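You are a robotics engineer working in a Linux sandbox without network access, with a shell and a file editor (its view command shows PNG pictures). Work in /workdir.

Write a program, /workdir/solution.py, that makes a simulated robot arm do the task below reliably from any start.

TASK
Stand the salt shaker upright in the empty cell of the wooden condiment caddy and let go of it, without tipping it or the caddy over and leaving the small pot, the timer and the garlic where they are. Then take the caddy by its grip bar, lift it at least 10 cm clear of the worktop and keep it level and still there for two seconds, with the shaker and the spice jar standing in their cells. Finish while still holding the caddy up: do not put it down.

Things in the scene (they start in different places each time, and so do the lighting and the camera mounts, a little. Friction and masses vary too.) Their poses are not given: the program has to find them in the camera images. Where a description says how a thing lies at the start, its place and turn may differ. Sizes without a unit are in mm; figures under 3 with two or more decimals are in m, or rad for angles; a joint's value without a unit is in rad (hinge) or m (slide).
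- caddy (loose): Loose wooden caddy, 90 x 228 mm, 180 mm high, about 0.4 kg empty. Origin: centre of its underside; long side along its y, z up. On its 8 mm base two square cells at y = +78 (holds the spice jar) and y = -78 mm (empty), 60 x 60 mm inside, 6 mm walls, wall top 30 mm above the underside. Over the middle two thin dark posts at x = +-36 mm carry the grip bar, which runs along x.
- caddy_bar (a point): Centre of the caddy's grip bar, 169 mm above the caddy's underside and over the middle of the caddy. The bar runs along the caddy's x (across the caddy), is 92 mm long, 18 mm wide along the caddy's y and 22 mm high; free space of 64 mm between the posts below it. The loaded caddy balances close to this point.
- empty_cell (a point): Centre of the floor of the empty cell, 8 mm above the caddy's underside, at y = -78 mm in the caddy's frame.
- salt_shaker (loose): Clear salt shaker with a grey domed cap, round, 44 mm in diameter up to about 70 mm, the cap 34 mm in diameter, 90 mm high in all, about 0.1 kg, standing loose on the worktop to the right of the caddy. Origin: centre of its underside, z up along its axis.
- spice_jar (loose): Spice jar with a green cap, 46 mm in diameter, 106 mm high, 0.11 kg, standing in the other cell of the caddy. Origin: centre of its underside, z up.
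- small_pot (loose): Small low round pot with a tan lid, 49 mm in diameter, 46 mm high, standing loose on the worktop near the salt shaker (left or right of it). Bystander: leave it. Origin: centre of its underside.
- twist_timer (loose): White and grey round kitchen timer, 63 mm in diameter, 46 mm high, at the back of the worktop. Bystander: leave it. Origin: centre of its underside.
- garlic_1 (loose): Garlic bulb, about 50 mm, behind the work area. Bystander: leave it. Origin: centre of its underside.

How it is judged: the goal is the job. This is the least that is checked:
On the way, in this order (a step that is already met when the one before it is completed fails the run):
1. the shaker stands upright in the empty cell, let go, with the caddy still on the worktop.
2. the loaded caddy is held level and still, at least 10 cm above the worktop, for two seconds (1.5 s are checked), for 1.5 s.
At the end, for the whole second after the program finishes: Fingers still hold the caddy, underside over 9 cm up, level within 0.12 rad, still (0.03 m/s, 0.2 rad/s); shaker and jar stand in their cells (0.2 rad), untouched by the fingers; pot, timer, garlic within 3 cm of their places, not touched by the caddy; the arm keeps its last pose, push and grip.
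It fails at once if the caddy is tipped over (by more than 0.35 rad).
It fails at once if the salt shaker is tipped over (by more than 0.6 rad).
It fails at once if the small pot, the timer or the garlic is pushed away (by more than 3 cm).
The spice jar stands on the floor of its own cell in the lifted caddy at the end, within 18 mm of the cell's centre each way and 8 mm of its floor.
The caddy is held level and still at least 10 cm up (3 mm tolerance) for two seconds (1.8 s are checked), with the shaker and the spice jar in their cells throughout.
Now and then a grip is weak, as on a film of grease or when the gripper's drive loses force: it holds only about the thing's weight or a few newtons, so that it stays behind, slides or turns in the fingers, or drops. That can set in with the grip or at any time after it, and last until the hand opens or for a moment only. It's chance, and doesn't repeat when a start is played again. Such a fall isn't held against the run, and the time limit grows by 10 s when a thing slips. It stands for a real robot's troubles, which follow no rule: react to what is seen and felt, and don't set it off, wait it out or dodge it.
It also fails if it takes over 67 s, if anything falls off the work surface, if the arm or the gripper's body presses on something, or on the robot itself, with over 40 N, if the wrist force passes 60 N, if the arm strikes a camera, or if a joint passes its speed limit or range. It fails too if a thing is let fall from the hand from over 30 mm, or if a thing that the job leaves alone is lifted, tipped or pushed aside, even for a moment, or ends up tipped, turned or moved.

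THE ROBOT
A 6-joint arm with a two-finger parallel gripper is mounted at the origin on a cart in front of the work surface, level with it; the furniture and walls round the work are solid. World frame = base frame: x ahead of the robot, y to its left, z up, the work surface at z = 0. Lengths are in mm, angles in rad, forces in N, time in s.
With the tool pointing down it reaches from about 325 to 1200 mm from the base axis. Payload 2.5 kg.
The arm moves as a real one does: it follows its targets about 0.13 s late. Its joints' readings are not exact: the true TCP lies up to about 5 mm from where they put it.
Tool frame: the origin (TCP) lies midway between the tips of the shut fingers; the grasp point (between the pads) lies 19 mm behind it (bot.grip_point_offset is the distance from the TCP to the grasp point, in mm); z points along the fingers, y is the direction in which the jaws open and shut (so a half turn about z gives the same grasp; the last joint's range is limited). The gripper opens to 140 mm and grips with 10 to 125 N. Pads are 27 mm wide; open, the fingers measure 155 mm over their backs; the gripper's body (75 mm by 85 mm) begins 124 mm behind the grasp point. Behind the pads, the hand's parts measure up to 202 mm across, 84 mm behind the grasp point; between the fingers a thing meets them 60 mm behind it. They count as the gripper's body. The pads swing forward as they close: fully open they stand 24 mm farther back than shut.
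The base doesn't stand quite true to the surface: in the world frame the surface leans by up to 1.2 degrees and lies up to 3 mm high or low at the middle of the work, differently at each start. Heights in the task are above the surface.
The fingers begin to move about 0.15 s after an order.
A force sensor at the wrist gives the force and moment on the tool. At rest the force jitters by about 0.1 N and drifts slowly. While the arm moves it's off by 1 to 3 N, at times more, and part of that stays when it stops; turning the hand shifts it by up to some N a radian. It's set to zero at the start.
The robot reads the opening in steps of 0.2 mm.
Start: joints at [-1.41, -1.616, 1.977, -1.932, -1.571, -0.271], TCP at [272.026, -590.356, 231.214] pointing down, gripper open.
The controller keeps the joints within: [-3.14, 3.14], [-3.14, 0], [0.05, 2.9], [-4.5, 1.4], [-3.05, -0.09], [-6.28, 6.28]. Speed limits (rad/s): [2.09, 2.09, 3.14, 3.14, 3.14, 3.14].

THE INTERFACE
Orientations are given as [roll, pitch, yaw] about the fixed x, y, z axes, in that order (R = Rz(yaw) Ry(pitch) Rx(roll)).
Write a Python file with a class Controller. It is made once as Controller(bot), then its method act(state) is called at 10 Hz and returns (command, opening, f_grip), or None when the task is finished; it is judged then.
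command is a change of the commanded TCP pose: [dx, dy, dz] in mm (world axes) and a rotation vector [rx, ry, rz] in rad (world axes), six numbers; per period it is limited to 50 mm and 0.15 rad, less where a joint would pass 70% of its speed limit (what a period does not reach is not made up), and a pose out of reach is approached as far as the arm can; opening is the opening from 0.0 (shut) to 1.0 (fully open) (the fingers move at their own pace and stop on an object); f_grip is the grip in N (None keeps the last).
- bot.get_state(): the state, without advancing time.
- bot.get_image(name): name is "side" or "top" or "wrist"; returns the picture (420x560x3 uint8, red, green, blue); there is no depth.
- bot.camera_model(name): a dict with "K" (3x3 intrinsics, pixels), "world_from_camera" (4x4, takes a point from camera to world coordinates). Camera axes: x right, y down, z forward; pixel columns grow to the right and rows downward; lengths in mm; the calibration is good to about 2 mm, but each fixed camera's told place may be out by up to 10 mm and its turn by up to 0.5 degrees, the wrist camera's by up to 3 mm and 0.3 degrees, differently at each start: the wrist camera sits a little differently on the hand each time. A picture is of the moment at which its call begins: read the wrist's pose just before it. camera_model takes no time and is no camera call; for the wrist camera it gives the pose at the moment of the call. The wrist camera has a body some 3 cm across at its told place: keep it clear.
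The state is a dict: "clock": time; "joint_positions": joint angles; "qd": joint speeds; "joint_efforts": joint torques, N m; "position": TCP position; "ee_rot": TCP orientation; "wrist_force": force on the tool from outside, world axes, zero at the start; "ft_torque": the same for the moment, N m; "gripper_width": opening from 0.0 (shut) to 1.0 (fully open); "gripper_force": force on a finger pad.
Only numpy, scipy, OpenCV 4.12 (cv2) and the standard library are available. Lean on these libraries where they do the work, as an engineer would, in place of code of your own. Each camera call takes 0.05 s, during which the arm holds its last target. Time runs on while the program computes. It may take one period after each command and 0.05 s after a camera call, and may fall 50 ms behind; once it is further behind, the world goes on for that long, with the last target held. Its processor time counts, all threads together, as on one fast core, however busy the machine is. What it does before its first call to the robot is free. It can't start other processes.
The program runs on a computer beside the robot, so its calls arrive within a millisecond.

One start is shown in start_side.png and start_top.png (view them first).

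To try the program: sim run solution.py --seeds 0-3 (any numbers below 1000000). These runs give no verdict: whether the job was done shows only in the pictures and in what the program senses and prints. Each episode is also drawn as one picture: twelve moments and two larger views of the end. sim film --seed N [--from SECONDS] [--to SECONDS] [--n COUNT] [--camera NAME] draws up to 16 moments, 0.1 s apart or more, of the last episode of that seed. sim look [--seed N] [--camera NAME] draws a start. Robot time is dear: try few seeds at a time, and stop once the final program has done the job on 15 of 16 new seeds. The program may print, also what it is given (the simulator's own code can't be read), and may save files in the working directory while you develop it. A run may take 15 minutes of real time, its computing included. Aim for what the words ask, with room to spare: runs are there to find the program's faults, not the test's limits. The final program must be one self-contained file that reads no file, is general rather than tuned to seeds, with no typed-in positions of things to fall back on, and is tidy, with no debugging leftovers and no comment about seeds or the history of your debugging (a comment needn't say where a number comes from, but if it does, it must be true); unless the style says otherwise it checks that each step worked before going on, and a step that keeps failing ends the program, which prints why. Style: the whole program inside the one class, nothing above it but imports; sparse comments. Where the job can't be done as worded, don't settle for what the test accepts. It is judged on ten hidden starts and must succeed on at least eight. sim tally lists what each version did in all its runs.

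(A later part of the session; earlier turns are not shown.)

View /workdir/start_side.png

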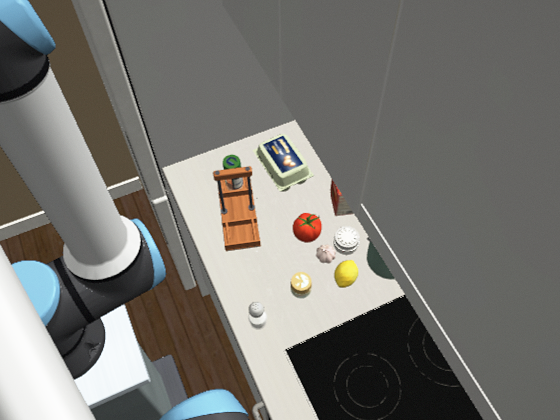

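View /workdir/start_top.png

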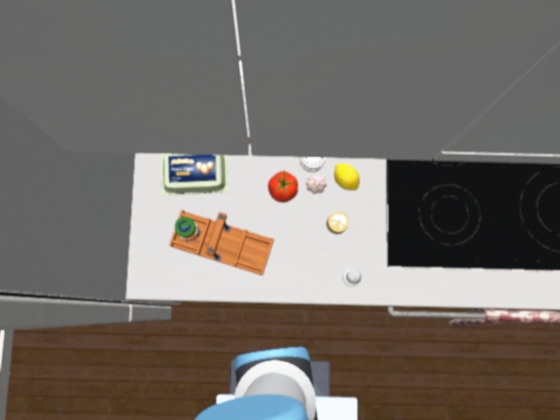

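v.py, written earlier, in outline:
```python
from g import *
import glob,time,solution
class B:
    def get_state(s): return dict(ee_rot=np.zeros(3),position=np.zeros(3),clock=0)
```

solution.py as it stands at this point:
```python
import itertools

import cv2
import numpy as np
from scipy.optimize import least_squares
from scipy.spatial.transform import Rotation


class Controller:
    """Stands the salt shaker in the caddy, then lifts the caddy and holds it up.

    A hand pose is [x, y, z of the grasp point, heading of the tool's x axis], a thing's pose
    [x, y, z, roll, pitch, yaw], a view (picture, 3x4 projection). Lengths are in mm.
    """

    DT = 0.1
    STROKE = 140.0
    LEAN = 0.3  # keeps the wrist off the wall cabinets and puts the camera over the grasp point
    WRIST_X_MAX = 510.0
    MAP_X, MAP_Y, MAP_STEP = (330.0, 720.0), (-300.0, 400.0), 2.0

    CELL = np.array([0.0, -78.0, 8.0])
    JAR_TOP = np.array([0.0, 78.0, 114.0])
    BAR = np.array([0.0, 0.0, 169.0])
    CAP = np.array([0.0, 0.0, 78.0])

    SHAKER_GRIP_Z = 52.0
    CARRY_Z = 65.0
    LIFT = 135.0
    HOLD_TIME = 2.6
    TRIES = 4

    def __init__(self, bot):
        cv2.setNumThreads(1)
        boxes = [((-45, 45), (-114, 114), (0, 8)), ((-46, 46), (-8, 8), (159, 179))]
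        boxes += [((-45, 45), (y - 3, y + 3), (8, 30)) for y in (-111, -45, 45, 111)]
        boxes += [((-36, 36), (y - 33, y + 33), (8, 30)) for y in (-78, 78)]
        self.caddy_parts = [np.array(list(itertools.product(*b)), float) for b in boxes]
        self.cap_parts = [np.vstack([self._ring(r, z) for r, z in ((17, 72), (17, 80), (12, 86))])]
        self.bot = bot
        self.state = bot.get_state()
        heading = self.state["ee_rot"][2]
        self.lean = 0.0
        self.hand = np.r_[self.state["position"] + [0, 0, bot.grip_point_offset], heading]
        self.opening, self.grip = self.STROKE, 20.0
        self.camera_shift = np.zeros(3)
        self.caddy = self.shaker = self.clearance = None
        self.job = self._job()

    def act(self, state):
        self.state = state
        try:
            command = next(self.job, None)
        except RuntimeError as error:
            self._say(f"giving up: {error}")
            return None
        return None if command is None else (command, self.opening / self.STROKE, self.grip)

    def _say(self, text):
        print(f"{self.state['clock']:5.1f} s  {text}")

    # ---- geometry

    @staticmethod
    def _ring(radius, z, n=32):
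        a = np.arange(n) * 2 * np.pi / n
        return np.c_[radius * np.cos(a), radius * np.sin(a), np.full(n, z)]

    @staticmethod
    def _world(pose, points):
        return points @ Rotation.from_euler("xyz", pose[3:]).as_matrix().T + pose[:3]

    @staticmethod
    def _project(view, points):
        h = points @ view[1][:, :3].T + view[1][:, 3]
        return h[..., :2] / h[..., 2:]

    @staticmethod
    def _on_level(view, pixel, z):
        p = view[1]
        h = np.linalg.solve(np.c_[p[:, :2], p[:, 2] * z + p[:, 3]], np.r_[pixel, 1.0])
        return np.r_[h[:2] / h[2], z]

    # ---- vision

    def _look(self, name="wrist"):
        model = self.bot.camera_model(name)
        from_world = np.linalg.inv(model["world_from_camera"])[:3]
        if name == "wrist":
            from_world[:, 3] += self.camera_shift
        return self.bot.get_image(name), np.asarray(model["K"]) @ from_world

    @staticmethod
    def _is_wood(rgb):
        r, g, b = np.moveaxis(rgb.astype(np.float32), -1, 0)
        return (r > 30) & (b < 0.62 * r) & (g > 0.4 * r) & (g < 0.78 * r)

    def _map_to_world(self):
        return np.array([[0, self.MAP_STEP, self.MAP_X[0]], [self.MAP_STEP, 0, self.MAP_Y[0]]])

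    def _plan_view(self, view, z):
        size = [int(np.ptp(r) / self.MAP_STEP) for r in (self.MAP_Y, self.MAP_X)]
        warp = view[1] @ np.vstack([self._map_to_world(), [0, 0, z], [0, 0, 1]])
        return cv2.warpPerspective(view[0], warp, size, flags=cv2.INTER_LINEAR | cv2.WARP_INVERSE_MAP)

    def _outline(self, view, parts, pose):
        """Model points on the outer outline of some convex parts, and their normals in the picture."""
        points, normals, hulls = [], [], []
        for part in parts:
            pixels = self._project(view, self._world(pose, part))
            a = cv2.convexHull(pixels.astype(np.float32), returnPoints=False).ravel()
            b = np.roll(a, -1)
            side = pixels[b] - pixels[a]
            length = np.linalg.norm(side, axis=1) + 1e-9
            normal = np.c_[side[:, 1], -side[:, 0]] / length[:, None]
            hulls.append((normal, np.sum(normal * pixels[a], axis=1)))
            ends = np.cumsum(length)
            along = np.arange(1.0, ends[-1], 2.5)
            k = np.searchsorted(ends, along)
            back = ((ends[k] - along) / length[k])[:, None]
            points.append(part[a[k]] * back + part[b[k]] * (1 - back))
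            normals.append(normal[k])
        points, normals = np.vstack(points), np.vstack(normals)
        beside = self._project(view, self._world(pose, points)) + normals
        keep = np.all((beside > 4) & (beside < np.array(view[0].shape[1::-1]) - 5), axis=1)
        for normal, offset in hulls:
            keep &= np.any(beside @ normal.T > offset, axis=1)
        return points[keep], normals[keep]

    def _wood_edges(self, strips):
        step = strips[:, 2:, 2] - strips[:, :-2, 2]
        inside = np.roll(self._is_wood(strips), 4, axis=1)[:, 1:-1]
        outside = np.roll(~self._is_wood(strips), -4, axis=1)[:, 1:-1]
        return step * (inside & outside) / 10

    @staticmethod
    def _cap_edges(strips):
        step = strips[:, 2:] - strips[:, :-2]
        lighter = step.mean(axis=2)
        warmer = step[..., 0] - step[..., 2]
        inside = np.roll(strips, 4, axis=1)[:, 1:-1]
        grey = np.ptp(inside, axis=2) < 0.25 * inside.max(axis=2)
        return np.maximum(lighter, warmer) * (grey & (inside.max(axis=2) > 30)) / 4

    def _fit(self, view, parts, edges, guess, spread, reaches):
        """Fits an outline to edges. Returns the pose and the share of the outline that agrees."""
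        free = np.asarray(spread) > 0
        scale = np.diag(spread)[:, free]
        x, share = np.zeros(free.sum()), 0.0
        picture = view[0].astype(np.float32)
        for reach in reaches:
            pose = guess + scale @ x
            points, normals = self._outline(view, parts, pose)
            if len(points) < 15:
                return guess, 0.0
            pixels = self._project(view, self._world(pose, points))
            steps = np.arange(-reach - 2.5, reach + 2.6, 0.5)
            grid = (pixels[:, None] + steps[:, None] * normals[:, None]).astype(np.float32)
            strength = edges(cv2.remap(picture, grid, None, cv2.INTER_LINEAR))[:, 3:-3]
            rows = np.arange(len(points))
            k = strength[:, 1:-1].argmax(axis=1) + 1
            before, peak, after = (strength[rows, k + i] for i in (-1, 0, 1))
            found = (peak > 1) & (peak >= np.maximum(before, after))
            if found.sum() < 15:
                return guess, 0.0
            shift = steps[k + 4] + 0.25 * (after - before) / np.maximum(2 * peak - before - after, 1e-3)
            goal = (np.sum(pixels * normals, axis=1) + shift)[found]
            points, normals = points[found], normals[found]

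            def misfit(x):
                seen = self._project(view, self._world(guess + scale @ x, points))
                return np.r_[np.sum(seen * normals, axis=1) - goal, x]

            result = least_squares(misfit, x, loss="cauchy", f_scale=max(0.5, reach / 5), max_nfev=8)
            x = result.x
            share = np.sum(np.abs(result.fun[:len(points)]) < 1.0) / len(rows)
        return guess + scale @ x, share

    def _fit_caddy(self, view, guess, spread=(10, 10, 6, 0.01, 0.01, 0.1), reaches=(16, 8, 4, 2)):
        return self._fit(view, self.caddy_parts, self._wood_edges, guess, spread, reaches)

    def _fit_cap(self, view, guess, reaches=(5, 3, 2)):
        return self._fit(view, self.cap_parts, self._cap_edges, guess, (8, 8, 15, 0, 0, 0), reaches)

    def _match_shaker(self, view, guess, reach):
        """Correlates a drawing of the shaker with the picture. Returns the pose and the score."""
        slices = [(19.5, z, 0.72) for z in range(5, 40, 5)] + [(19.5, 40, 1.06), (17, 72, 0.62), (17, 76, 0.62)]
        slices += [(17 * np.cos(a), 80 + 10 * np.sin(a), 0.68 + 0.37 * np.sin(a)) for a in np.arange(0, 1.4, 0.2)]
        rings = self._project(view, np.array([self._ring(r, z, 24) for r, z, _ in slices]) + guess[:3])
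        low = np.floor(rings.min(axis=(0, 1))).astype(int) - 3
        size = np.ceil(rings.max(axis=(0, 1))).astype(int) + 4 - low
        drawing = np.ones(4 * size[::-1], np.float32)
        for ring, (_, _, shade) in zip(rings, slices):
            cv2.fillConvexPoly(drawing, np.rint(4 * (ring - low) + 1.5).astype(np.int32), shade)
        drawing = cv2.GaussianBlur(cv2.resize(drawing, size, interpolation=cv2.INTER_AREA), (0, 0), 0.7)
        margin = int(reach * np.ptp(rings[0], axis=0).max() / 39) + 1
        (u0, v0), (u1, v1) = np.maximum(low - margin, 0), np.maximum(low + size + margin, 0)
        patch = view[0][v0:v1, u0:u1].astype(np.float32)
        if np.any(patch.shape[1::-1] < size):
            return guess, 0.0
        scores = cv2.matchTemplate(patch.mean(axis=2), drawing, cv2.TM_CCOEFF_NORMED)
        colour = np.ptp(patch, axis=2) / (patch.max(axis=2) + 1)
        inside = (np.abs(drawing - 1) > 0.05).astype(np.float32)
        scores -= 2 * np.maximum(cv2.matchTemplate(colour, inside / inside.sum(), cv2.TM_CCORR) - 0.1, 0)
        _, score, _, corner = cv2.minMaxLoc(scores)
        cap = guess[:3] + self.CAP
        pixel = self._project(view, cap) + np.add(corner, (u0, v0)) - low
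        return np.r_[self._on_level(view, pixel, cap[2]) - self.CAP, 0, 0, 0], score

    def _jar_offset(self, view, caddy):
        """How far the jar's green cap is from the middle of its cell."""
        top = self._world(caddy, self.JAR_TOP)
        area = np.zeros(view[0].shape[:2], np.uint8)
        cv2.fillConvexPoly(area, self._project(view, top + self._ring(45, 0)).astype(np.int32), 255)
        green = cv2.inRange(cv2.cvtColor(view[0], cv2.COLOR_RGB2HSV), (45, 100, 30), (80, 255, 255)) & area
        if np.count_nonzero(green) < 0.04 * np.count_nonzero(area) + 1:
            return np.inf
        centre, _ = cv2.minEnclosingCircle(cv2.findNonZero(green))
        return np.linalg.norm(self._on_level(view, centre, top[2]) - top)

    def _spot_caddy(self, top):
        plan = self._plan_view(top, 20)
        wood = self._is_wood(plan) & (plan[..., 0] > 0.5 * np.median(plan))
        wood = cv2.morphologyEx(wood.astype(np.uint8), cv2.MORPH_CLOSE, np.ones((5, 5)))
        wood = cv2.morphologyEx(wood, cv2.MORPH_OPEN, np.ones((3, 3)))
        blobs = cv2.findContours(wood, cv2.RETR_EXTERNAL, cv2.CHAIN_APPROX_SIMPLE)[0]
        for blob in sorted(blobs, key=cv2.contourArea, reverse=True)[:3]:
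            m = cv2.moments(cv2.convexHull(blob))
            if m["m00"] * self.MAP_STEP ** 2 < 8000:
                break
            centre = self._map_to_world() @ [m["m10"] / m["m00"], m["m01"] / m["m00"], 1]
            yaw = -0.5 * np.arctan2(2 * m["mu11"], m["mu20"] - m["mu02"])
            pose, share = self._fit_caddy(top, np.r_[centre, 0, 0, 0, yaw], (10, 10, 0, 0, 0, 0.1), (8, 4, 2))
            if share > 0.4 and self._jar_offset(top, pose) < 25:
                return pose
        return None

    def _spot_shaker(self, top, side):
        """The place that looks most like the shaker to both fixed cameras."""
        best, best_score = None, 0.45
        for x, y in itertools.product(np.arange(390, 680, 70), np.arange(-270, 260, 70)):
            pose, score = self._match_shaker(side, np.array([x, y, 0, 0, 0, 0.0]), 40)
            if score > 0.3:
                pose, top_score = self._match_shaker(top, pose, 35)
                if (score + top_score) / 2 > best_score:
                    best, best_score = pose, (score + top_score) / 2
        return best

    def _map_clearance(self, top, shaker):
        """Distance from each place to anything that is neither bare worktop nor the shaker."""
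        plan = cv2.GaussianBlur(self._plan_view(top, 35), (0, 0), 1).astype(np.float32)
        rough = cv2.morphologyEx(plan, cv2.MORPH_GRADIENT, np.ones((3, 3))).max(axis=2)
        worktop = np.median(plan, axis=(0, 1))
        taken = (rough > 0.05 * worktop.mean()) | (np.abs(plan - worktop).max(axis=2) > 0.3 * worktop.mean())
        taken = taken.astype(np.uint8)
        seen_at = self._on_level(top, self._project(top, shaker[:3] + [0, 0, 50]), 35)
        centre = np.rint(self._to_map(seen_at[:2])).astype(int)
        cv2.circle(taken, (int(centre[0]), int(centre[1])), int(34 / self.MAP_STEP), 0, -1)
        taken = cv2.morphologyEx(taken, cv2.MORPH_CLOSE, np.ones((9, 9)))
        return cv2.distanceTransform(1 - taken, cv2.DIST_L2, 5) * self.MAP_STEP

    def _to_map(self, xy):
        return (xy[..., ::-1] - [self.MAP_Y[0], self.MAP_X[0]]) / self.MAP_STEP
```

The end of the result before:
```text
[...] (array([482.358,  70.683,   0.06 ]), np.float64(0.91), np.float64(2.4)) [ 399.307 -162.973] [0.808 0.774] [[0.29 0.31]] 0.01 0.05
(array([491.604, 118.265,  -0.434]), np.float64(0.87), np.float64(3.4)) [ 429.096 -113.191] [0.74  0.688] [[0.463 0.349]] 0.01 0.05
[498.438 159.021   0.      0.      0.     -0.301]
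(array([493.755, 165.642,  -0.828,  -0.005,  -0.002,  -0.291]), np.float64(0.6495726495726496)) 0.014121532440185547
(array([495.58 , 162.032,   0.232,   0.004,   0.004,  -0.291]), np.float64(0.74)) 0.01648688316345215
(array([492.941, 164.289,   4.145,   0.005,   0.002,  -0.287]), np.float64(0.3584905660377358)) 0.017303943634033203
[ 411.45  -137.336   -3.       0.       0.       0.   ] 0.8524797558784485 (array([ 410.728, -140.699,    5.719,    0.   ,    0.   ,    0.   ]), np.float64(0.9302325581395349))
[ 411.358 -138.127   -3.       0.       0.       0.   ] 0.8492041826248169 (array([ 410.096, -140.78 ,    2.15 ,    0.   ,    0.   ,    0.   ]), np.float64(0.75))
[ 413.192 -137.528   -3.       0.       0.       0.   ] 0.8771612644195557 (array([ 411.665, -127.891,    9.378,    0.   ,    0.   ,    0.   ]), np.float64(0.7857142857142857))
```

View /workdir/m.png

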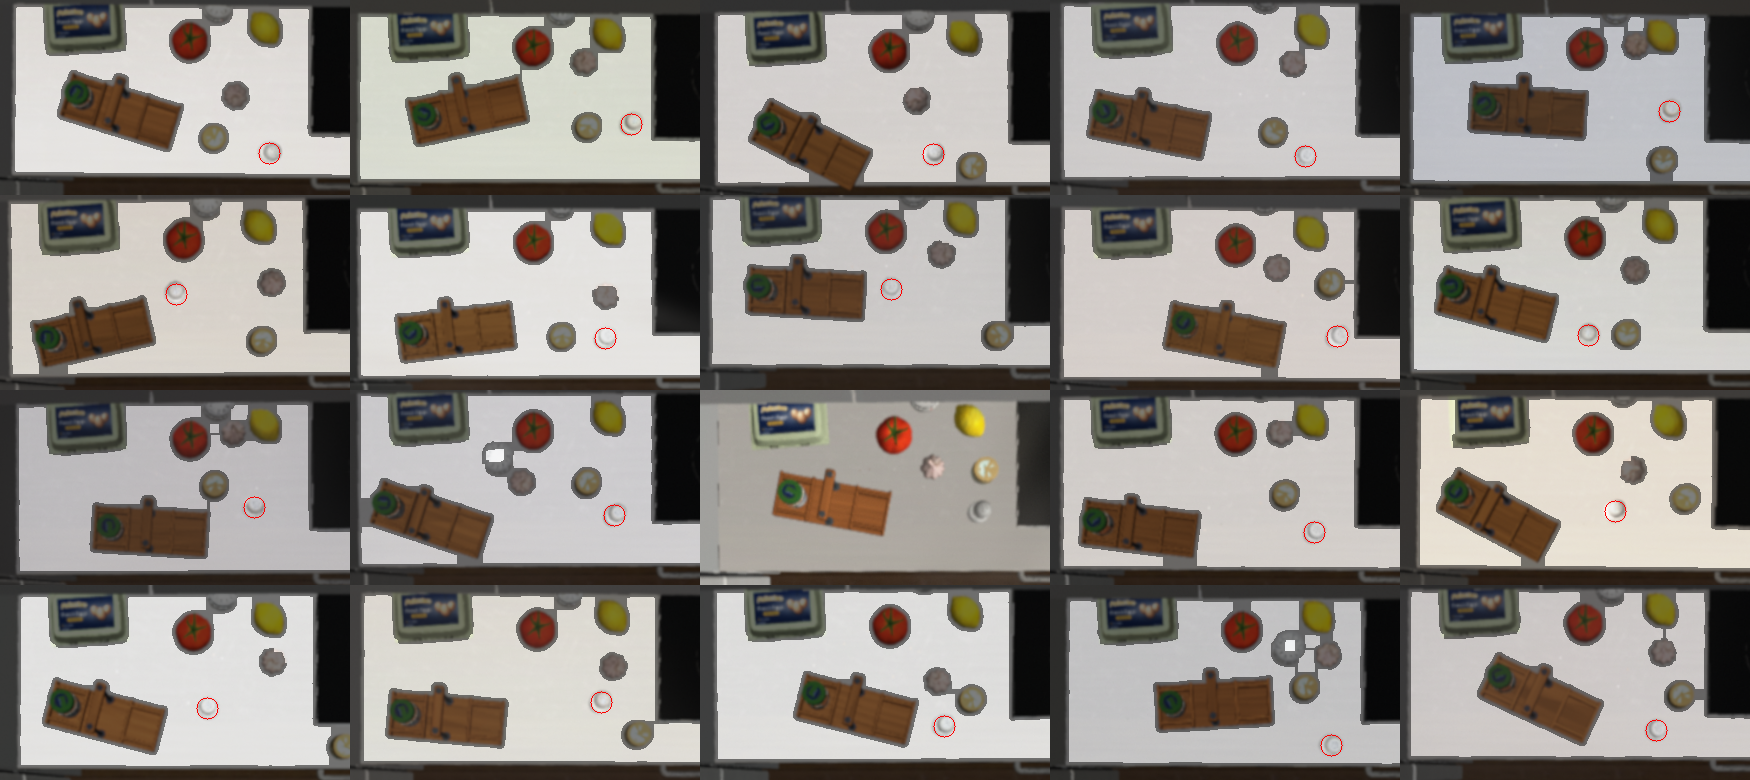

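```bash
cd /workdir; cat > v2.py <<'E'
from v import *
def crop(im,c,r,S=170):
    f=S/(2*r);M=np.array([[f,0,S/2-f*c[0]],[0,f,S/2-f*c[1]]]);return cv2.warpAffine(im[...,::-1],M,(S,S),flags=cv2.INTER_CUBIC)
o=[];G={}
for f in sorted(glob.glob('d/p*.pkl')):
    d=pickle.load(open(f,'rb'));top=V(*d['top']);side=V(*d['side']);s=C._spot_shaker(top,side)
    if s is None: s=np.array([475,-160,0,0,0,0.])
    G[f]=s
    o.append(np.hstack([crop(v[0],C._project(v,s[:3]+[0,0,45]),24) for v in(top,side)]))
pickle.dump(G,open('gt.pkl','wb'))
cv2.imwrite('m.png',np.vstack([np.hstack(o[i:i+5]) for i in range(0,20,5)]))
E
python3 v2.py
```

View /workdir/m.png

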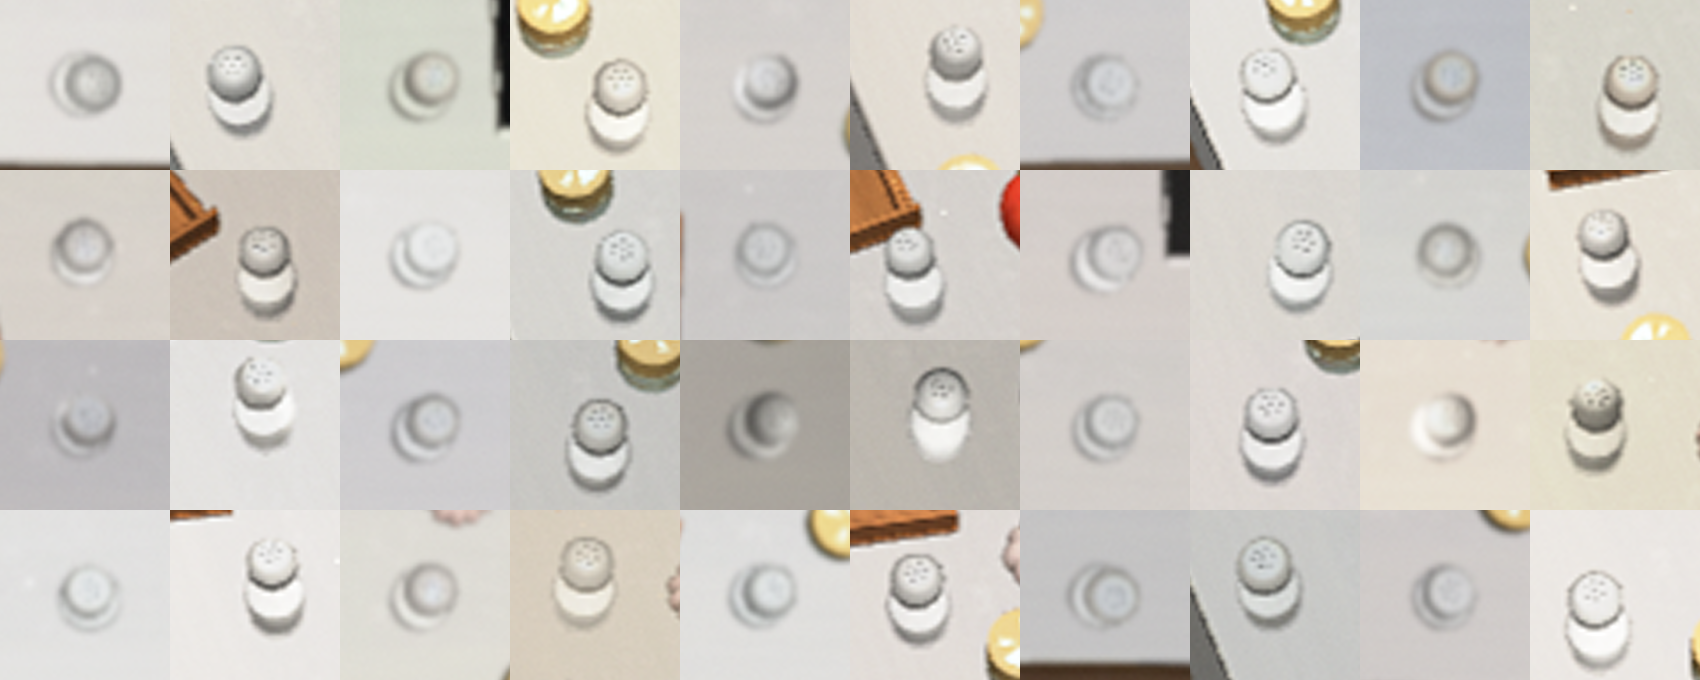

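```bash
cd /workdir; cat > ed.py <<'E'
import re,sys
def rep(name,new,path='solution.py'):
    s=open(path).read()
    m=re.search(r'    def %s\(.*?(?=\n    (def |@|# ----)|\Z)'%name,s,re.S)
    s=s[:m.start()]+new.strip('\n')+'\n'+s[m.end():]
    open(path,'w').write(s)
def sub(a,b,path='solution.py'):
    s=open(path).read(); assert s.count(a)==1,(a,s.count(a)); open(path,'w').write(s.replace(a,b))
E
cat > e1.py <<'E'
from ed import *
rep('_match_shaker','''
    def _shaker_patterns(self, view, at):
        """Orthonormal pictures that span the shaker's look in any light, their mask and their corner."""
        # Slices from the bottom up: radius, height, (salt's side, salt's top, cap, slope of the dome).
        slices = [(19.5, z, (1, 0, 0, 0)) for z in range(5, 40, 5)] + [(19.5, 40, (0, 1, 0, 0))]
        slices += [(17, z, (0, 0, 1, 0)) for z in (72, 76)]
        slices += [(17 * np.cos(a), 80 + 10 * np.sin(a), (0, 0, 1, np.sin(a))) for a in np.arange(0, 1.4, 0.2)]
        rings = self._project(view, np.array([self._ring(r, z, 24) for r, z, _ in slices]) + at)
        corner = np.floor(rings.min(axis=(0, 1))).astype(int) - 3
        size = np.ceil(rings.max(axis=(0, 1))).astype(int) + 4 - corner
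        layers = np.zeros((3 * size[1], 3 * size[0], 4), np.float32)
        for ring, (_, _, value) in zip(rings, slices):
            cv2.fillConvexPoly(layers, np.rint(3 * (ring - corner) + 1).astype(np.int32), value)
        layers = cv2.GaussianBlur(cv2.resize(layers, size, interpolation=cv2.INTER_AREA), (0, 0), 0.7)
        side, top, cap, slope = np.moveaxis(layers, 2, 0)
        mask = cv2.dilate((side + top + cap > 0.1).astype(np.float32), np.ones((3, 3)), iterations=2)
        v, u = np.indices(mask.shape)
        patterns = np.array([mask, side, top, cap, slope, cap * u, cap * v]) * mask
        patterns = np.linalg.qr(patterns.reshape(len(patterns), -1).T)[0].T.reshape(patterns.shape)
        return patterns.astype(np.float32), mask, corner

    def _match_shaker(self, view, guess, reach):
        """The best place for the shaker near a guess, and the share of the contrast it explains."""
        patterns, mask, corner = self._shaker_patterns(view, guess[:3])
        cap = guess[:3] + self.CAP
        pixel, aside = self._project(view, np.array([cap, cap + [reach, 0, 0]]))
        margin = int(np.linalg.norm(aside - pixel)) + 1
        u0, v0 = np.maximum(corner - margin, 0)
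        u1, v1 = np.maximum(corner + mask.shape[::-1] + margin, 0)
        patch = view[0][v0:v1, u0:u1].astype(np.float32)
        if np.any(np.less(patch.shape[:2], mask.shape)):
            return guess, 0.0
        grey = patch.mean(axis=2) / (np.median(patch) + 1) - 1
        energy = [cv2.matchTemplate(grey, p, cv2.TM_CCORR) ** 2 for p in patterns]
        contrast = cv2.matchTemplate(grey ** 2, mask, cv2.TM_CCORR) - energy[0]
        scores = sum(energy[1:]) / (contrast + 0.015 ** 2 * mask.sum())
        # The shaker is grey and leaves the surroundings of its outline as bright as the worktop.
        colour = np.ptp(patch, axis=2) / (patch.max(axis=2) + 1)
        rim = mask - cv2.erode(mask, np.ones((3, 3)), borderValue=0)
        scores -= 4 * np.maximum(cv2.matchTemplate(colour - np.median(colour), mask / mask.sum(), cv2.TM_CCORR), 0)
        scores -= 2 * cv2.matchTemplate(np.abs(grey), rim / rim.sum(), cv2.TM_CCORR)
        _, score, _, best = cv2.minMaxLoc(scores)
        pixel += np.add(best, (u0, v0)) - corner
        return np.r_[self._on_level(view, pixel, cap[2]) - self.CAP, 0, 0, 0], score
''')
E
python3 e1.py; cat > v3.py <<'E'
from v import *
G=pickle.load(open('gt.pkl','rb'))
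for f in sorted(G):
    d=pickle.load(open(f,'rb'));top=V(*d['top']);side=V(*d['side']);al=[];t=time.time()
    for x in np.arange(390,680,70):
      for y in np.arange(-270,260,70):
        p,b=C._match_shaker(top,np.array([x,y,0,0,0,0.]),40);_,a=C._match_shaker(side,p,35);al.append((a+b,b,a,np.linalg.norm(p-G[f])))
    al=np.array(sorted(al)[::-1]);print(al[0],al[al[:,3]>30][0],al[al[:,3]>30][:,1:3].max(0),time.time()-t)
E
python3 v3.py
```

```text
[1.54  0.805 0.735 1.613] [ 0.805  0.112  0.693 41.588] [0.315 0.693] 0.19449710845947266
[1.442 0.793 0.649 1.277] [  0.67    0.335   0.336 364.936] [0.335 0.336] 0.17778420448303223
[1.606 0.798 0.808 1.203] [ 1.031  0.203  0.828 34.878] [0.518 0.828] 0.19129276275634766
[1.353 0.741 0.612 0.625] [ 0.646  0.021  0.625 48.439] [0.338 0.625] 0.1825423240661621
[1.474 0.838 0.635 1.536] [ 0.857  0.127  0.731 40.249] [0.286 0.731] 0.17770981788635254
[1.532 0.807 0.725 2.173] [ 0.871  0.166  0.706 37.201] [0.324 0.706] 0.17647814750671387
[1.301 0.728 0.573 1.146] [ 0.577  0.389  0.188 79.219] [0.389 0.332] 0.18079018592834473
[1.129 0.689 0.44  1.426] [  0.654   0.277   0.377 156.728] [0.277 0.434] 0.17817997932434082
[1.096 0.579 0.517 2.956] [  0.626   0.331   0.295 405.965] [0.331 0.33 ] 0.15779733657836914
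[1.586 0.818 0.768 1.102] [  0.708   0.328   0.38  240.111] [0.328 0.429] 0.16828370094299316
[1.534 0.778 0.756 1.562] [  0.639   0.352   0.288 124.887] [0.367 0.407] 0.17049241065979004
[1.443 0.775 0.668 0.785] [  0.927   0.602   0.325 269.857] [0.609 0.678] 0.17653989791870117
[1.636 0.836 0.8   1.919] [  0.885   0.446   0.438 132.266] [0.458 0.438] 0.1673128604888916
[1.494 0.729 0.765 0.799] [ 0.905  0.132  0.773 42.684] [0.401 0.773] 0.17204546928405762
[1.657 0.849 0.807 0.311] [ 1.034  0.522  0.513 82.245] [0.522 0.766] 0.16454100608825684
[1.481 0.688 0.793 2.047] [  0.66    0.428   0.232 154.797] [0.434 0.478] 0.1642472743988037
[1.463 0.755 0.708 1.613] [  0.661   0.336   0.325 181.634] [0.336 0.337] 0.16622209548950195
[1.483 0.862 0.621 0.904] [  0.489   0.083   0.405 262.902] [0.272 0.409] 0.19654369354248047
[1.273 0.652 0.621 1.147] [  0.965   0.577   0.388 221.408] [0.577 0.393] 0.18214702606201172
[1.431 0.779 0.652 1.689] [  0.762   0.333   0.43  348.105] [0.405 0.633] 0.17780184745788574
```

```bash
cd /workdir; cat > e2.py <<'E'
from ed import *
rep('_spot_shaker','''
    def _spot_shaker(self, top, side):
        """Places that look like the shaker to both fixed cameras, the likeliest first."""
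        found = []
        for x, y in itertools.product(np.arange(390, 680, 70), np.arange(-270, 260, 70)):
            pose, score = self._match_shaker(top, np.array([x, y, 0, 0, 0, 0.0]), 40)
            if score > 0.25:
                found.append((score + self._match_shaker(side, pose, 35)[1], pose))
        places = []
        for score, pose in sorted(found, key=lambda f: -f[0]):
            if score > 0.6 and all(np.linalg.norm(pose - p) > 50 for p in places):
                places.append(pose)
        return places[:3]
''')
sub('''        heading = self.state["ee_rot"][2]
        self.lean = 0.0
        self.hand = np.r_[self.state["position"] + [0, 0, bot.grip_point_offset], heading]
''','''        self.hand = np.r_[self._grasp_point(), self.state["ee_rot"][2], 0.0]
''')
sub("[x, y, z of the grasp point, heading of the tool's x axis], a thing's pose\n    [x, y, z, roll, pitch, yaw], a view (picture, 3x4 projection). Lengths are in mm.",
 "[x, y, z of the grasp point, heading of the tool's x axis, lean], a thing's pose\n    [x, y, z, roll, pitch, yaw], a view (picture, 3x4 projection). Lengths are in mm.")
sub("    WRIST_X_MAX = 510.0\n","    HEADINGS = (-0.5, 1.3)  # within these the hand leans away from the cabinets\n")
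sub("    CARRY_Z = 65.0\n","    SHAKER_OPENING = 68.0\n    CARRY_Z = 65.0\n    TRAVEL_Z = 235.0\n")
sub("self.caddy = self.shaker = self.clearance = None","self.caddy = self.clearance = self.top_error = None")
open('solution.py','a').write('''
    def _room(self, xy):
        cells = np.moveaxis(self._to_map(xy - self.top_error[:2])[..., ::-1], -1, 0)
        return map_coordinates(self.clearance, cells, order=1)

    def _centre_camera(self):
        """Corrects the wrist camera's sideways place from where it sees the open fingertips."""
        view = self._look()
        tool = np.r_[self.state["position"], self.state["ee_rot"]]
        grey = view[0].astype(np.float32).mean(axis=2)
        steps = np.arange(-10, 10.1, 0.25)
        offsets = []
        for side in (-1, 1):
            tip = self._world(tool, np.array([[x, side * self.STROKE / 2, -24] for x in range(-8, 9, 2)]))
            grid = self._project(view, tip)[:, None] + steps[:, None] * [-side, 0]
            profile = cv2.remap(grey, grid.astype(np.float32), None, cv2.INTER_LINEAR).mean(axis=0)
            offsets.append(-side * steps[np.argmax(profile[6:] - profile[:-6]) + 3])
        if abs(offsets[0] - offsets[1]) < 5:
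            depth = view[1][2] @ np.r_[tip.mean(axis=0), 1]
            self.camera_shift[0] = np.mean(offsets) * depth / self.bot.camera_model("wrist")["K"][0][0]

    # ---- motion

    def _grasp_point(self):
        state = self.bot.get_state()
        return self._world(np.r_[state["position"], state["ee_rot"]], np.array([0, 0, -self.bot.grip_point_offset]))

    def _width(self):
        return self.state["gripper_width"] * self.STROKE

    def _step(self, hand):
        turns = [Rotation.from_euler("xyz", [np.pi, -h[4], h[3]]) for h in (self.hand, hand)]
        tips = [h[:3] + r.apply([0, 0, self.bot.grip_point_offset]) for h, r in zip((self.hand, hand), turns)]
        self.hand = hand
        return np.r_[tips[1] - tips[0], (turns[1] * turns[0].inv()).as_rotvec()]

    def _wait(self, periods):
        for _ in range(periods):
            yield np.zeros(6)

    def _move(self, position, heading=None, speed=220.0, bend=None, stop=None, settle=3):
        """An eased move, straight or drawn towards the point `bend`. False if `stop` cut it short."""
        start = self.hand
        goal = np.r_[position, start[3] if heading is None else heading, self.LEAN]
        middle = (start + goal) / 2
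        if bend is not None:
            middle[:2] = bend
        length = np.linalg.norm((middle - start)[:3]) + np.linalg.norm((goal - middle)[:3])
        duration = max(length / speed, np.abs(goal - start)[3:].max() / 0.75, np.sqrt(length / 250), self.DT)
        for t in (1 - np.cos(np.linspace(0, np.pi, int(np.ceil(duration / self.DT)) + 1)[1:])) / 2:
            yield self._step((1 - t) ** 2 * start + 2 * t * (1 - t) * middle + t ** 2 * goal)
            if stop and stop():
                return False
        yield from self._wait(settle)
        if settle and np.linalg.norm(self._grasp_point() - goal[:3]) > 5:
            raise RuntimeError("the arm did not get to where it was sent")
        return True

    def _move_z(self, z, **options):
        return (yield from self._move(np.r_[self.hand[:2], z], **options))

    def _travel(self, position, heading):
        """Goes to a place at a height that clears the grip bar."""
        if self.hand[2] < self.TRAVEL_Z - 20:
            yield from self._move_z(self.TRAVEL_Z, settle=0)
        yield from self._move(np.r_[position[:2], self.TRAVEL_Z], heading, settle=4)

    def _pushed_up(self, limit):
        """A test for the upward force on the hand having grown by `limit` from now."""
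        rest = self.state["wrist_force"][2]
        return lambda: self.state["wrist_force"][2] - rest > limit

    def _reach_down(self, z):
        """Lowers the open hand; backs out and returns False if it meets something."""
        start = self.hand[2]
        if (yield from self._move_z(z, speed=60, stop=self._pushed_up(6))):
            return True
        yield from self._move_z(start)
        return False

    def _set_down(self, gap, limit):
        """Lowers what is held, thought to hang `gap` above its support, until it bears on something.

        Returns how far above the expected height that happened.
        """
        expected = self._grasp_point()[2] - gap
        touched = self._pushed_up(limit + 2)
        clear = True
        if gap > 32:
            clear = yield from self._move_z(expected + 30, speed=110, stop=touched, settle=0)
        if clear and gap > 8:
            clear = yield from self._move_z(expected + 6, speed=35, stop=touched, settle=2)
        if clear and not touched():
            touched = self._pushed_up(limit)
            while not touched() and self.hand[2] > expected - 12:
                yield self._step(self.hand - [0, 0, 0.8, 0, 0])
        z = self._grasp_point()[2]
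        yield self._step(np.r_[self.hand[:2], z, self.hand[3:]])
        return z - expected

    def _close(self, size, force):
        """Closes gently; True if a thing of the given size is between the pads."""
        self.grip = 15.0
        while self.opening > size - 8:
            self.opening -= 5
            yield from self._wait(1)
        self.opening, self.grip = 0.0, force
        yield from self._wait(5)
        return abs(self._width() - size) < 4

    def _open(self, opening):
        self.opening = self._width()
        while self.opening < opening:
            self.opening = min(self.opening + 8, opening)
            yield from self._wait(1)
        yield from self._wait(3)
        if self._width() < opening - 6:
            raise RuntimeError("the fingers did not open")

    # ---- the shaker

    def _cell_heading(self):
        return min(self.caddy[5] + np.pi / 2, self.HEADINGS[1])

    def _in_caddy_frame(self, caddy, point):
        return Rotation.from_euler("xyz", caddy[3:]).inv().apply(point - caddy[:3])

    def _in_cell(self, caddy, shaker):
        return np.all(np.abs(self._in_caddy_frame(caddy, shaker[:3]) - self.CELL) < 12)

    def _pick_heading(self, shaker):
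        """The heading that leaves the fingers most room."""
        if self._in_caddy_frame(self.caddy, shaker[:3])[1] > -145:
            return self._cell_heading()
        headings = np.linspace(*self.HEADINGS, 19)
        jaws = np.c_[-np.sin(headings), np.cos(headings)] * (self.SHAKER_OPENING / 2 + 5)
        room = np.minimum(self._room(shaker[:2] + jaws), self._room(shaker[:2] - jaws))
        return headings[np.argmax(np.minimum(room, 32) - 3 * np.abs(headings - self._cell_heading()))]

    def _route(self, goal):
        """The bend of a short way to the goal that passes over bare worktop where it can."""
        start = self.hand[:2]
        bends = (start + goal) / 2 + np.array(list(itertools.product(range(-200, 201, 20), range(-80, 21, 20))))
        t = np.linspace(0, 1, 40)[:, None, None]
        ways = (1 - t) ** 2 * start + 2 * t * (1 - t) * bends + t ** 2 * goal
        cost = np.linalg.norm(np.diff(ways, axis=0), axis=2) * (1 + 0.3 * np.maximum(30 - self._room(ways[1:]), 0))
        allowed = (ways[..., 0].max(axis=0) < max(560, start[0] + 1, goal[0] + 1))
        return bends[np.argmin(np.where(allowed, cost.sum(axis=0), np.inf))]

    def _see_shaker(self, view, guess, reach):
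        """The standing shaker's pose from a wrist view, or None."""
        for start in (self._match_shaker(view, guess, reach)[0], guess):
            pose, share = self._fit_cap(view, start)
            if share > 0.55 and abs(pose[2] - guess[2]) < 18:
                return pose
        return None

    def _find_shaker(self, places):
        """Looks closely at each likely place; leaves the hand above the shaker."""
        for guess in places:
            heading = self._pick_heading(guess)
            if np.linalg.norm(self.hand[:2] - guess[:2]) > 30:
                yield from self._travel(guess, heading)
            yield from self._move(guess[:3] + [0, 0, 135], heading)
            shaker = self._see_shaker(self._look(), guess, 30)
            if shaker is not None:
                return shaker
        return None

    def _find_lost_shaker(self):
        """Clears the fixed cameras' view and searches again."""
        yield from self._travel(self.home, 0.0)
        top = self._look("top")
        places = self._spot_shaker(top, self._look("side"))
        if places:
            self.clearance = self._map_clearance(top, places[0])
        cell = np.r_[self._world(self.caddy, self.CELL), 0, 0, 0]
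        shaker = yield from self._find_shaker([p + self.top_error for p in places] + [cell])
        if shaker is None:
            raise RuntimeError("the shaker is nowhere to be seen standing upright")
        return shaker

    def _held_shaker(self, offset):
        """The held shaker's place relative to the grasp point, given the last one; None if unseen."""
        turn = Rotation.from_euler("z", self.bot.get_state()["ee_rot"][2])
        grasp = self._grasp_point()
        pose, share = self._fit_cap(self._look(), np.r_[grasp + turn.apply(offset), 0, 0, 0])
        return turn.inv().apply(pose[:3] - grasp) if share > 0.45 else None

    def _carry_shaker(self, shaker):
        """One try at moving the shaker into the cell. Returns where it was let go or lost."""
        yield from self._move(np.r_[shaker[:2], self.hand[2]], settle=1)
        if not (yield from self._reach_down(shaker[2] + self.SHAKER_GRIP_Z)):
            self._say("the fingers met something on the way down to the shaker")
            return shaker
        gripped = yield from self._close(44, 30)
        first = self._held_shaker(np.array([0, 0, -self.SHAKER_GRIP_Z])) if gripped else None
        if first is None:
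            self._say("no good grip on the shaker")
            yield from self._open(self.SHAKER_OPENING)
            return shaker
        offset, unseen, floor = first, 0, self.hand[2] + first[2]

        def slipping():
            nonlocal offset, unseen
            now = self._held_shaker(offset)
            offset, unseen = (offset, unseen + 1) if now is None else (now, 0)
            return self._width() < 39 or unseen > 1 or np.any(np.abs(offset - first) > (3, 3, 6))

        def here():
            return np.r_[self._grasp_point() + Rotation.from_euler("z", self.hand[3]).apply(offset), 0, 0, 0]

        def slipping_over_worktop():
            return slipping() and (self._width() < 39 or self._room(self.hand[None, :2])[0] > 26)

        cell = self._world(self.caddy, self.CELL)
        z = max(floor, self.caddy[2]) + self.CARRY_Z - first[2]
        held = yield from self._move_z(z, speed=90, stop=slipping, settle=0)
        if held:
            held = yield from self._move(np.r_[cell[:2], z], self._cell_heading(), speed=160,
                                         bend=self._route(cell[:2]), stop=slipping_over_worktop)
        if held:
            floor = cell[2]
            for _ in range(self.TRIES):
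                slipping()
                yield from self._move(self.hand[:3] + np.r_[cell[:2] - here()[:2], 0], settle=2)
                slipping()
                early = yield from self._set_down(here()[2] - floor, 2.5)
                if early < 14:
                    break
                self._say("the shaker came down on the cell's wall")
                yield from self._move_z(z)
                self._update_caddy(self._look(), 0.25)
                cell = self._world(self.caddy, self.CELL)
            else:
                raise RuntimeError("the shaker does not go into the cell")
        else:
            self._say("the shaker slipped")
            if self._width() > 30:
                yield from self._set_down(here()[2] - floor, 2.5)
        yield from self._open(self.SHAKER_OPENING)
        return np.r_[here()[:2], floor, 0, 0, 0]

    def _load(self, shaker):
        for attempt in range(self.TRIES + 1):
            if shaker is None:
                shaker = yield from self._find_lost_shaker()
            if self._in_cell(self.caddy, shaker):
                self._say("the shaker stands in its cell")
                return
            if attempt < self.TRIES:
                left_at = yield from self._carry_shaker(shaker)
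                yield from self._move_z(left_at[2] + 135, speed=110)
                view = self._look()
                self._update_caddy(view, 0.4)
                shaker = self._see_shaker(view, left_at, 50)
        raise RuntimeError("could not get the shaker into its cell")

    # ---- the caddy

    def _update_caddy(self, view, least_share):
        pose, share = self._fit_caddy(view, self.caddy)
        if share > least_share:
            self.caddy = pose
        return share > least_share

    def _survey(self, point, heading):
        """Measures the caddy from above one of its points."""
        for _ in range(self.TRIES):
            yield from self._travel(self._world(self.caddy, point), heading)
            view = self._look()
            if self._update_caddy(view, 0.35):
                return view
            self.caddy = self._fit_caddy(view, self.caddy, (30, 30, 6, 0.01, 0.01, 0.3), (40, 25, 12, 6))[0]
        raise RuntimeError("the wrist camera cannot make out the caddy")

    def _shaker_aboard(self, view, caddy):
        shaker = self._see_shaker(view, np.r_[self._world(caddy, self.CELL), 0, 0, 0], 12)
        return shaker is not None and self._in_cell(caddy, shaker)

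    def _lift_caddy(self):
        """One try at lifting the caddy and holding it; lets go again unless that worked."""
        bar = self._world(self.caddy, self.BAR)
        yield from self._move(np.r_[bar[:2], self.hand[2]], self.caddy[5], settle=1)
        if not (yield from self._reach_down(bar[2] - 6)):
            self._say("the fingers met something on the way down to the bar")
            return False
        if not (yield from self._close(18, 90)):
            self._say("no good grip on the bar")
            yield from self._open(self.SHAKER_OPENING)
            return False
        self._update_caddy(self._look(), 0.25)
        first = offset = self.caddy - np.r_[self._grasp_point(), 0, 0, 0]
        view, pose, unseen = None, self.caddy, 0

        def slipping():
            nonlocal offset, view, pose, unseen
            grasp = np.r_[self._grasp_point(), 0, 0, 0]
            view = self._look()
            fitted, share = self._fit_caddy(view, grasp + offset, (5, 5, 10, 0.02, 0.02, 0.05), (8, 4, 2))
            offset, unseen = (fitted - grasp, 0) if share > 0.25 else (offset, unseen + 1)
            pose = grasp + offset
            return (self._width() < 14 or unseen > 2 or first[2] - offset[2] > 7
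                    or np.linalg.norm((offset - first)[3:5]) > 0.07)

        if (yield from self._move_z(self.hand[2] + self.LIFT, speed=100, stop=slipping)):
            since, still, loaded = self.state["clock"], pose, []
            for _ in range(60):
                yield from self._wait(1)
                if slipping():
                    break
                if np.any(np.abs(pose - still)[:3] > 4):
                    since, still = self.state["clock"], pose
                loaded.append(self._jar_offset(view, pose) < 20 and self._shaker_aboard(view, pose))
                if self.state["clock"] - since > self.HOLD_TIME and np.mean(loaded[-8:]) > 0.5:
                    self._say(f"holding the loaded caddy {pose[2] - self.caddy[2]:.0f} mm up, "
                              f"{np.linalg.norm(pose[3:5]):.3f} rad off level")
                    return True
        self._say("the caddy is not held properly")
        if self._width() > 14:
            yield from self._set_down(pose[2] - self.caddy[2], 7)
        yield from self._open(self.SHAKER_OPENING)
        return False

    # ---- the job

    def _job(self):
        for _ in range(self.TRIES):
            top = self._look("top")
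            self.caddy, places = self._spot_caddy(top), self._spot_shaker(top, self._look("side"))
            if self.caddy is not None and places:
                break
            yield from self._wait(1)
        else:
            raise RuntimeError("the fixed cameras do not show both the caddy and the shaker")
        self.clearance = self._map_clearance(top, places[0])
        from_top = self.caddy
        yield from self._travel(self._world(self.caddy, self.CELL), self._cell_heading())
        self._centre_camera()
        yield from self._survey(self.CELL, self._cell_heading())
        self.top_error = np.r_[(self.caddy - from_top)[:3], 0, 0, 0]
        self.opening = self.SHAKER_OPENING
        yield from self._load((yield from self._find_shaker([p + self.top_error for p in places])))
        for _ in range(self.TRIES):
            view = yield from self._survey(self.BAR, self.caddy[5])
            if self._jar_offset(view, self.caddy) > 20:
                raise RuntimeError("the spice jar is not in its cell")
            if not self._shaker_aboard(view, self.caddy):
                yield from self._load((yield from self._find_shaker([np.r_[self._world(self.caddy, self.CELL), 0, 0, 0]])))
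                yield from self._survey(self.BAR, self.caddy[5])
            if (yield from self._lift_caddy()):
                return
        raise RuntimeError("could not hold the caddy up")
''')
sub("from scipy.optimize","from scipy.ndimage import map_coordinates\nfrom scipy.optimize")
sub("        self.opening, self.grip = self.STROKE, 20.0\n","        self.home = self.hand[:3]\n        self.opening, self.grip = self.STROKE, 20.0\n")
E
python3 e2.py
cat > hook.py <<'E'

import pickle,os,time
_B=Controller
class Controller(_B):
    def __init__(s,bot):
        s.L=[];s.F=[];s.S=[];np.set_printoptions(precision=3,suppress=True,linewidth=200)
        s.tag=int(bot.camera_model('top')['world_from_camera'][2,3]*1000)
        super().__init__(bot)
    def _look(s,name='wrist'):
        v=super()._look(name);s.L.append((s.state['clock'],name,v));return v
    def _fit(s,view,parts,*a):
        r=super()._fit(view,parts,*a);s.F.append((s.state['clock'],len(s.L)-1,'caddy' if parts is s.caddy_parts else 'cap',a[1],r,s.hand,s._grasp_point()));return r
    def act(s,st):
        s.S.append((st,s.hand,s.opening,s.grip))
        r=None
        try: r=super().act(st)
        finally:
            if r is None:
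                print('tag',s.tag,'shift',s.camera_shift,'toperr',s.top_error);pickle.dump((s.L,s.F,s.S),open('d/r%d.pkl'%s.tag,'wb'))
        return r
E
cat > dev.sh <<'E'
cat solution.py hook.py $2 > dev.py; sim run dev.py --seeds $1
E
cat > show.py <<'E'
import sys,pickle,numpy as np,cv2
from v import C
np.set_printoptions(precision=2,suppress=True,linewidth=200)
L,F,S=pickle.load(open('d/r%s.pkl'%sys.argv[1],'rb'))
mode=sys.argv[2];t0,t1=(float(a) for a in sys.argv[3:5]) if len(sys.argv)>4 else (0,999)
if 'f' in mode:
  for t,i,k,g,(p,sh),h,gp in F:
    if t0<=t<=t1: print('%5.1f'%t,i,k,p[:3],p[3:]*100,'%.2f'%sh,'rel',p[:3]-gp)
if 's' in mode:
  for st,h,o,g in S:
    if t0<=st['clock']<=t1: print('%5.2f'%st['clock'],h[:4],st['wrist_force'],'w %.1f/%.0f F %.1f'%(st['gripper_width']*140,o,st['gripper_force']))
if 'i' in mode:
  ids=[i for i,l in enumerate(L) if t0<=l[0]<=t1 and l[1]=='wrist'] if len(sys.argv)<6 else eval(sys.argv[5])
  ids=[ids[int(k)] for k in np.linspace(0,len(ids)-1,min(12,len(ids)))];o=[]
  for i in ids:
    v=L[i][2];im=cv2.resize(v[0][70:340,130:440,::-1],None,fx=1.6,fy=1.6,interpolation=cv2.INTER_CUBIC)
    for t,j,k,g,(p,sh),h,gp in F:
      if j==i:
        P,_=C._outline(v,C.caddy_parts if k=='caddy' else C.cap_parts,p)
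        for u in (C._project(v,C._world(p,P))-[130,70]+.5)*1.6-.5: cv2.circle(im,tuple(np.rint(u).astype(int)),0,(255,0,0) if k=='caddy' else (0,0,255),-1)
    cv2.putText(im,'%d %.1f'%(i,L[i][0]),(5,20),0,.6,(0,255,255),2);o.append(im)
  while len(o)%4:o.append(o[0]*0)
  cv2.imwrite('m.png',np.vstack([np.hstack(o[i:i+4]) for i in range(0,len(o),4)]))
E
sh dev.sh 0
```

```text
seed 0: ran (28.55 s)
  peaks (forces smoothed over 0.04 s; joint_speed as a share of its limit): {'wrist_N': 4.61, 'joint_speed': 0.3}
  printed:
     10.6 s  no good grip on the shaker
     15.5 s  no good grip on the shaker
     20.4 s  no good grip on the shaker
     25.4 s  no good grip on the shaker
     27.2 s  giving up: could not get the shaker into its cell
    tag 1418772 shift [0. 0. 0.] toperr [-5.335  0.665 -0.345  0.     0.     0.   ]
seed 0 drawn, picture: /workdir/pics/film_22_0.png
1 run
```

```bash
cd /workdir; python3 show.py 1418772 fi 0 16; python3 show.py 1418772 s 8 11
```

View /workdir/m.png

```text
  0.0 0 caddy [498.44 159.02   0.  ] [  0.     0.   -30.08] 0.88 rel [ 226.42  749.39 -250.01]
  4.3 3 caddy [493.1  159.69  -0.35] [  0.29   0.81 -28.82] 0.77 rel [  17.75   75.2  -235.38]
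  7.3 4 cap [ 410.16 -141.46    0.56] [0. 0. 0.] 0.98 rel [   3.5    -2.71 -134.12]
 12.3 5 caddy [492.63 163.04   1.09] [  0.5    0.58 -28.87] 0.92 rel [  82.42  304.55 -134.5 ]
 12.3 5 cap [ 410.98 -143.04    0.66] [0. 0. 0.] 0.96 rel [   0.77   -1.53 -134.93]
 8.05 [ 410.16 -141.46  119.2     0.2 ] [-2.23 -0.34 -0.82] w 68.0/68 F 0.0
 8.15 [ 410.16 -141.46  111.42    0.2 ] [-3.18 -1.63 -0.36] w 68.0/68 F 0.0
 8.25 [ 410.16 -141.46  102.74    0.2 ] [-2.03 -1.9  -0.26] w 68.0/68 F 0.0
 8.35 [ 410.16 -141.46   93.61    0.2 ] [-3.15 -2.43  0.47] w 68.0/68 F 0.0
 8.45 [ 410.16 -141.46   84.47    0.2 ] [-3.4  -1.2   0.05] w 68.0/68 F 0.0
 8.55 [ 410.16 -141.46   75.8     0.2 ] [-1.93 -1.38 -0.86] w 68.0/68 F 0.0
 8.65 [ 410.16 -141.46   68.02    0.2 ] [-2.38 -3.03 -1.6 ] w 68.0/68 F 0.0
 8.75 [ 410.16 -141.46   61.52    0.2 ] [-1.05 -0.6  -0.42] w 68.0/68 F 0.0
 8.85 [ 410.16 -141.46   56.63    0.2 ] [-3.04 -0.51 -1.52] w 68.0/68 F 0.0
 8.95 [ 410.16 -141.46   53.59    0.2 ] [-3.69 -1.81 -1.12] w 68.0/68 F 0.0
 9.05 [ 410.16 -141.46   52.56    0.2 ] [-2.99 -1.78 -0.72] w 68.0/68 F 0.0
 9.15 [ 410.16 -141.46   52.56    0.2 ] [-2.19 -1.2  -0.61] w 68.0/68 F 0.0
 9.25 [ 410.16 -141.46   52.56    0.2 ] [-2.42 -1.14 -0.28] w 68.0/68 F 0.0
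 9.35 [ 410.16 -141.46   52.56    0.2 ] [-2.21 -1.18 -0.36] w 68.0/68 F 0.0
 9.45 [ 410.16 -141.46   52.56    0.2 ] [-2.32 -1.12 -0.41] w 68.0/63 F 0.0
 9.55 [ 410.16 -141.46   52.56    0.2 ] [-2.31 -1.12 -0.3 ] w 63.2/58 F 0.0
 9.65 [ 410.16 -141.46   52.56    0.2 ] [-2.35 -1.31 -0.27] w 58.3/53 F 0.0
 9.75 [ 410.16 -141.46   52.56    0.2 ] [-2.47 -1.31 -0.35] w 53.3/48 F 0.0
 9.85 [ 410.16 -141.46   52.56    0.2 ] [-2.21 -1.11 -0.19] w 48.3/43 F 0.0
 9.95 [ 410.16 -141.46   52.56    0.2 ] [-2.33 -1.13 -0.25] w 43.3/38 F 0.0
10.05 [ 410.16 -141.46   52.56    0.2 ] [-3.02 -0.76  1.59] w 39.4/33 F 14.6
10.15 [ 410.16 -141.46   52.56    0.2 ] [-3.36 -0.07  3.67] w 38.2/0 F 29.1
10.25 [ 410.16 -141.46   52.56    0.2 ] [-3.54 -0.19  4.  ] w 38.2/0 F 29.1
10.35 [ 410.16 -141.46   52.56    0.2 ] [-3.35 -0.24  3.77] w 38.2/0 F 29.1
10.45 [ 410.16 -141.46   52.56    0.2 ] [-3.38 -0.14  3.74] w 38.2/0 F 29.1
10.55 [ 410.16 -141.46   52.56    0.2 ] [-3.27 -0.1   3.79] w 38.2/0 F 29.1
10.65 [ 410.16 -141.46   52.56    0.2 ] [-3.31 -0.11  3.9 ] w 38.2/46 F 29.1
10.75 [ 410.16 -141.46   52.56    0.2 ] [-2.57 -1.1  -0.2 ] w 45.5/54 F 0.0
10.85 [ 410.16 -141.46   52.56    0.2 ] [-2.44 -0.91 -0.29] w 53.6/62 F 0.0
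10.95 [ 410.16 -141.46   52.56    0.2 ] [-2.35 -0.96 -0.19] w 61.6/68 F 0.0
```

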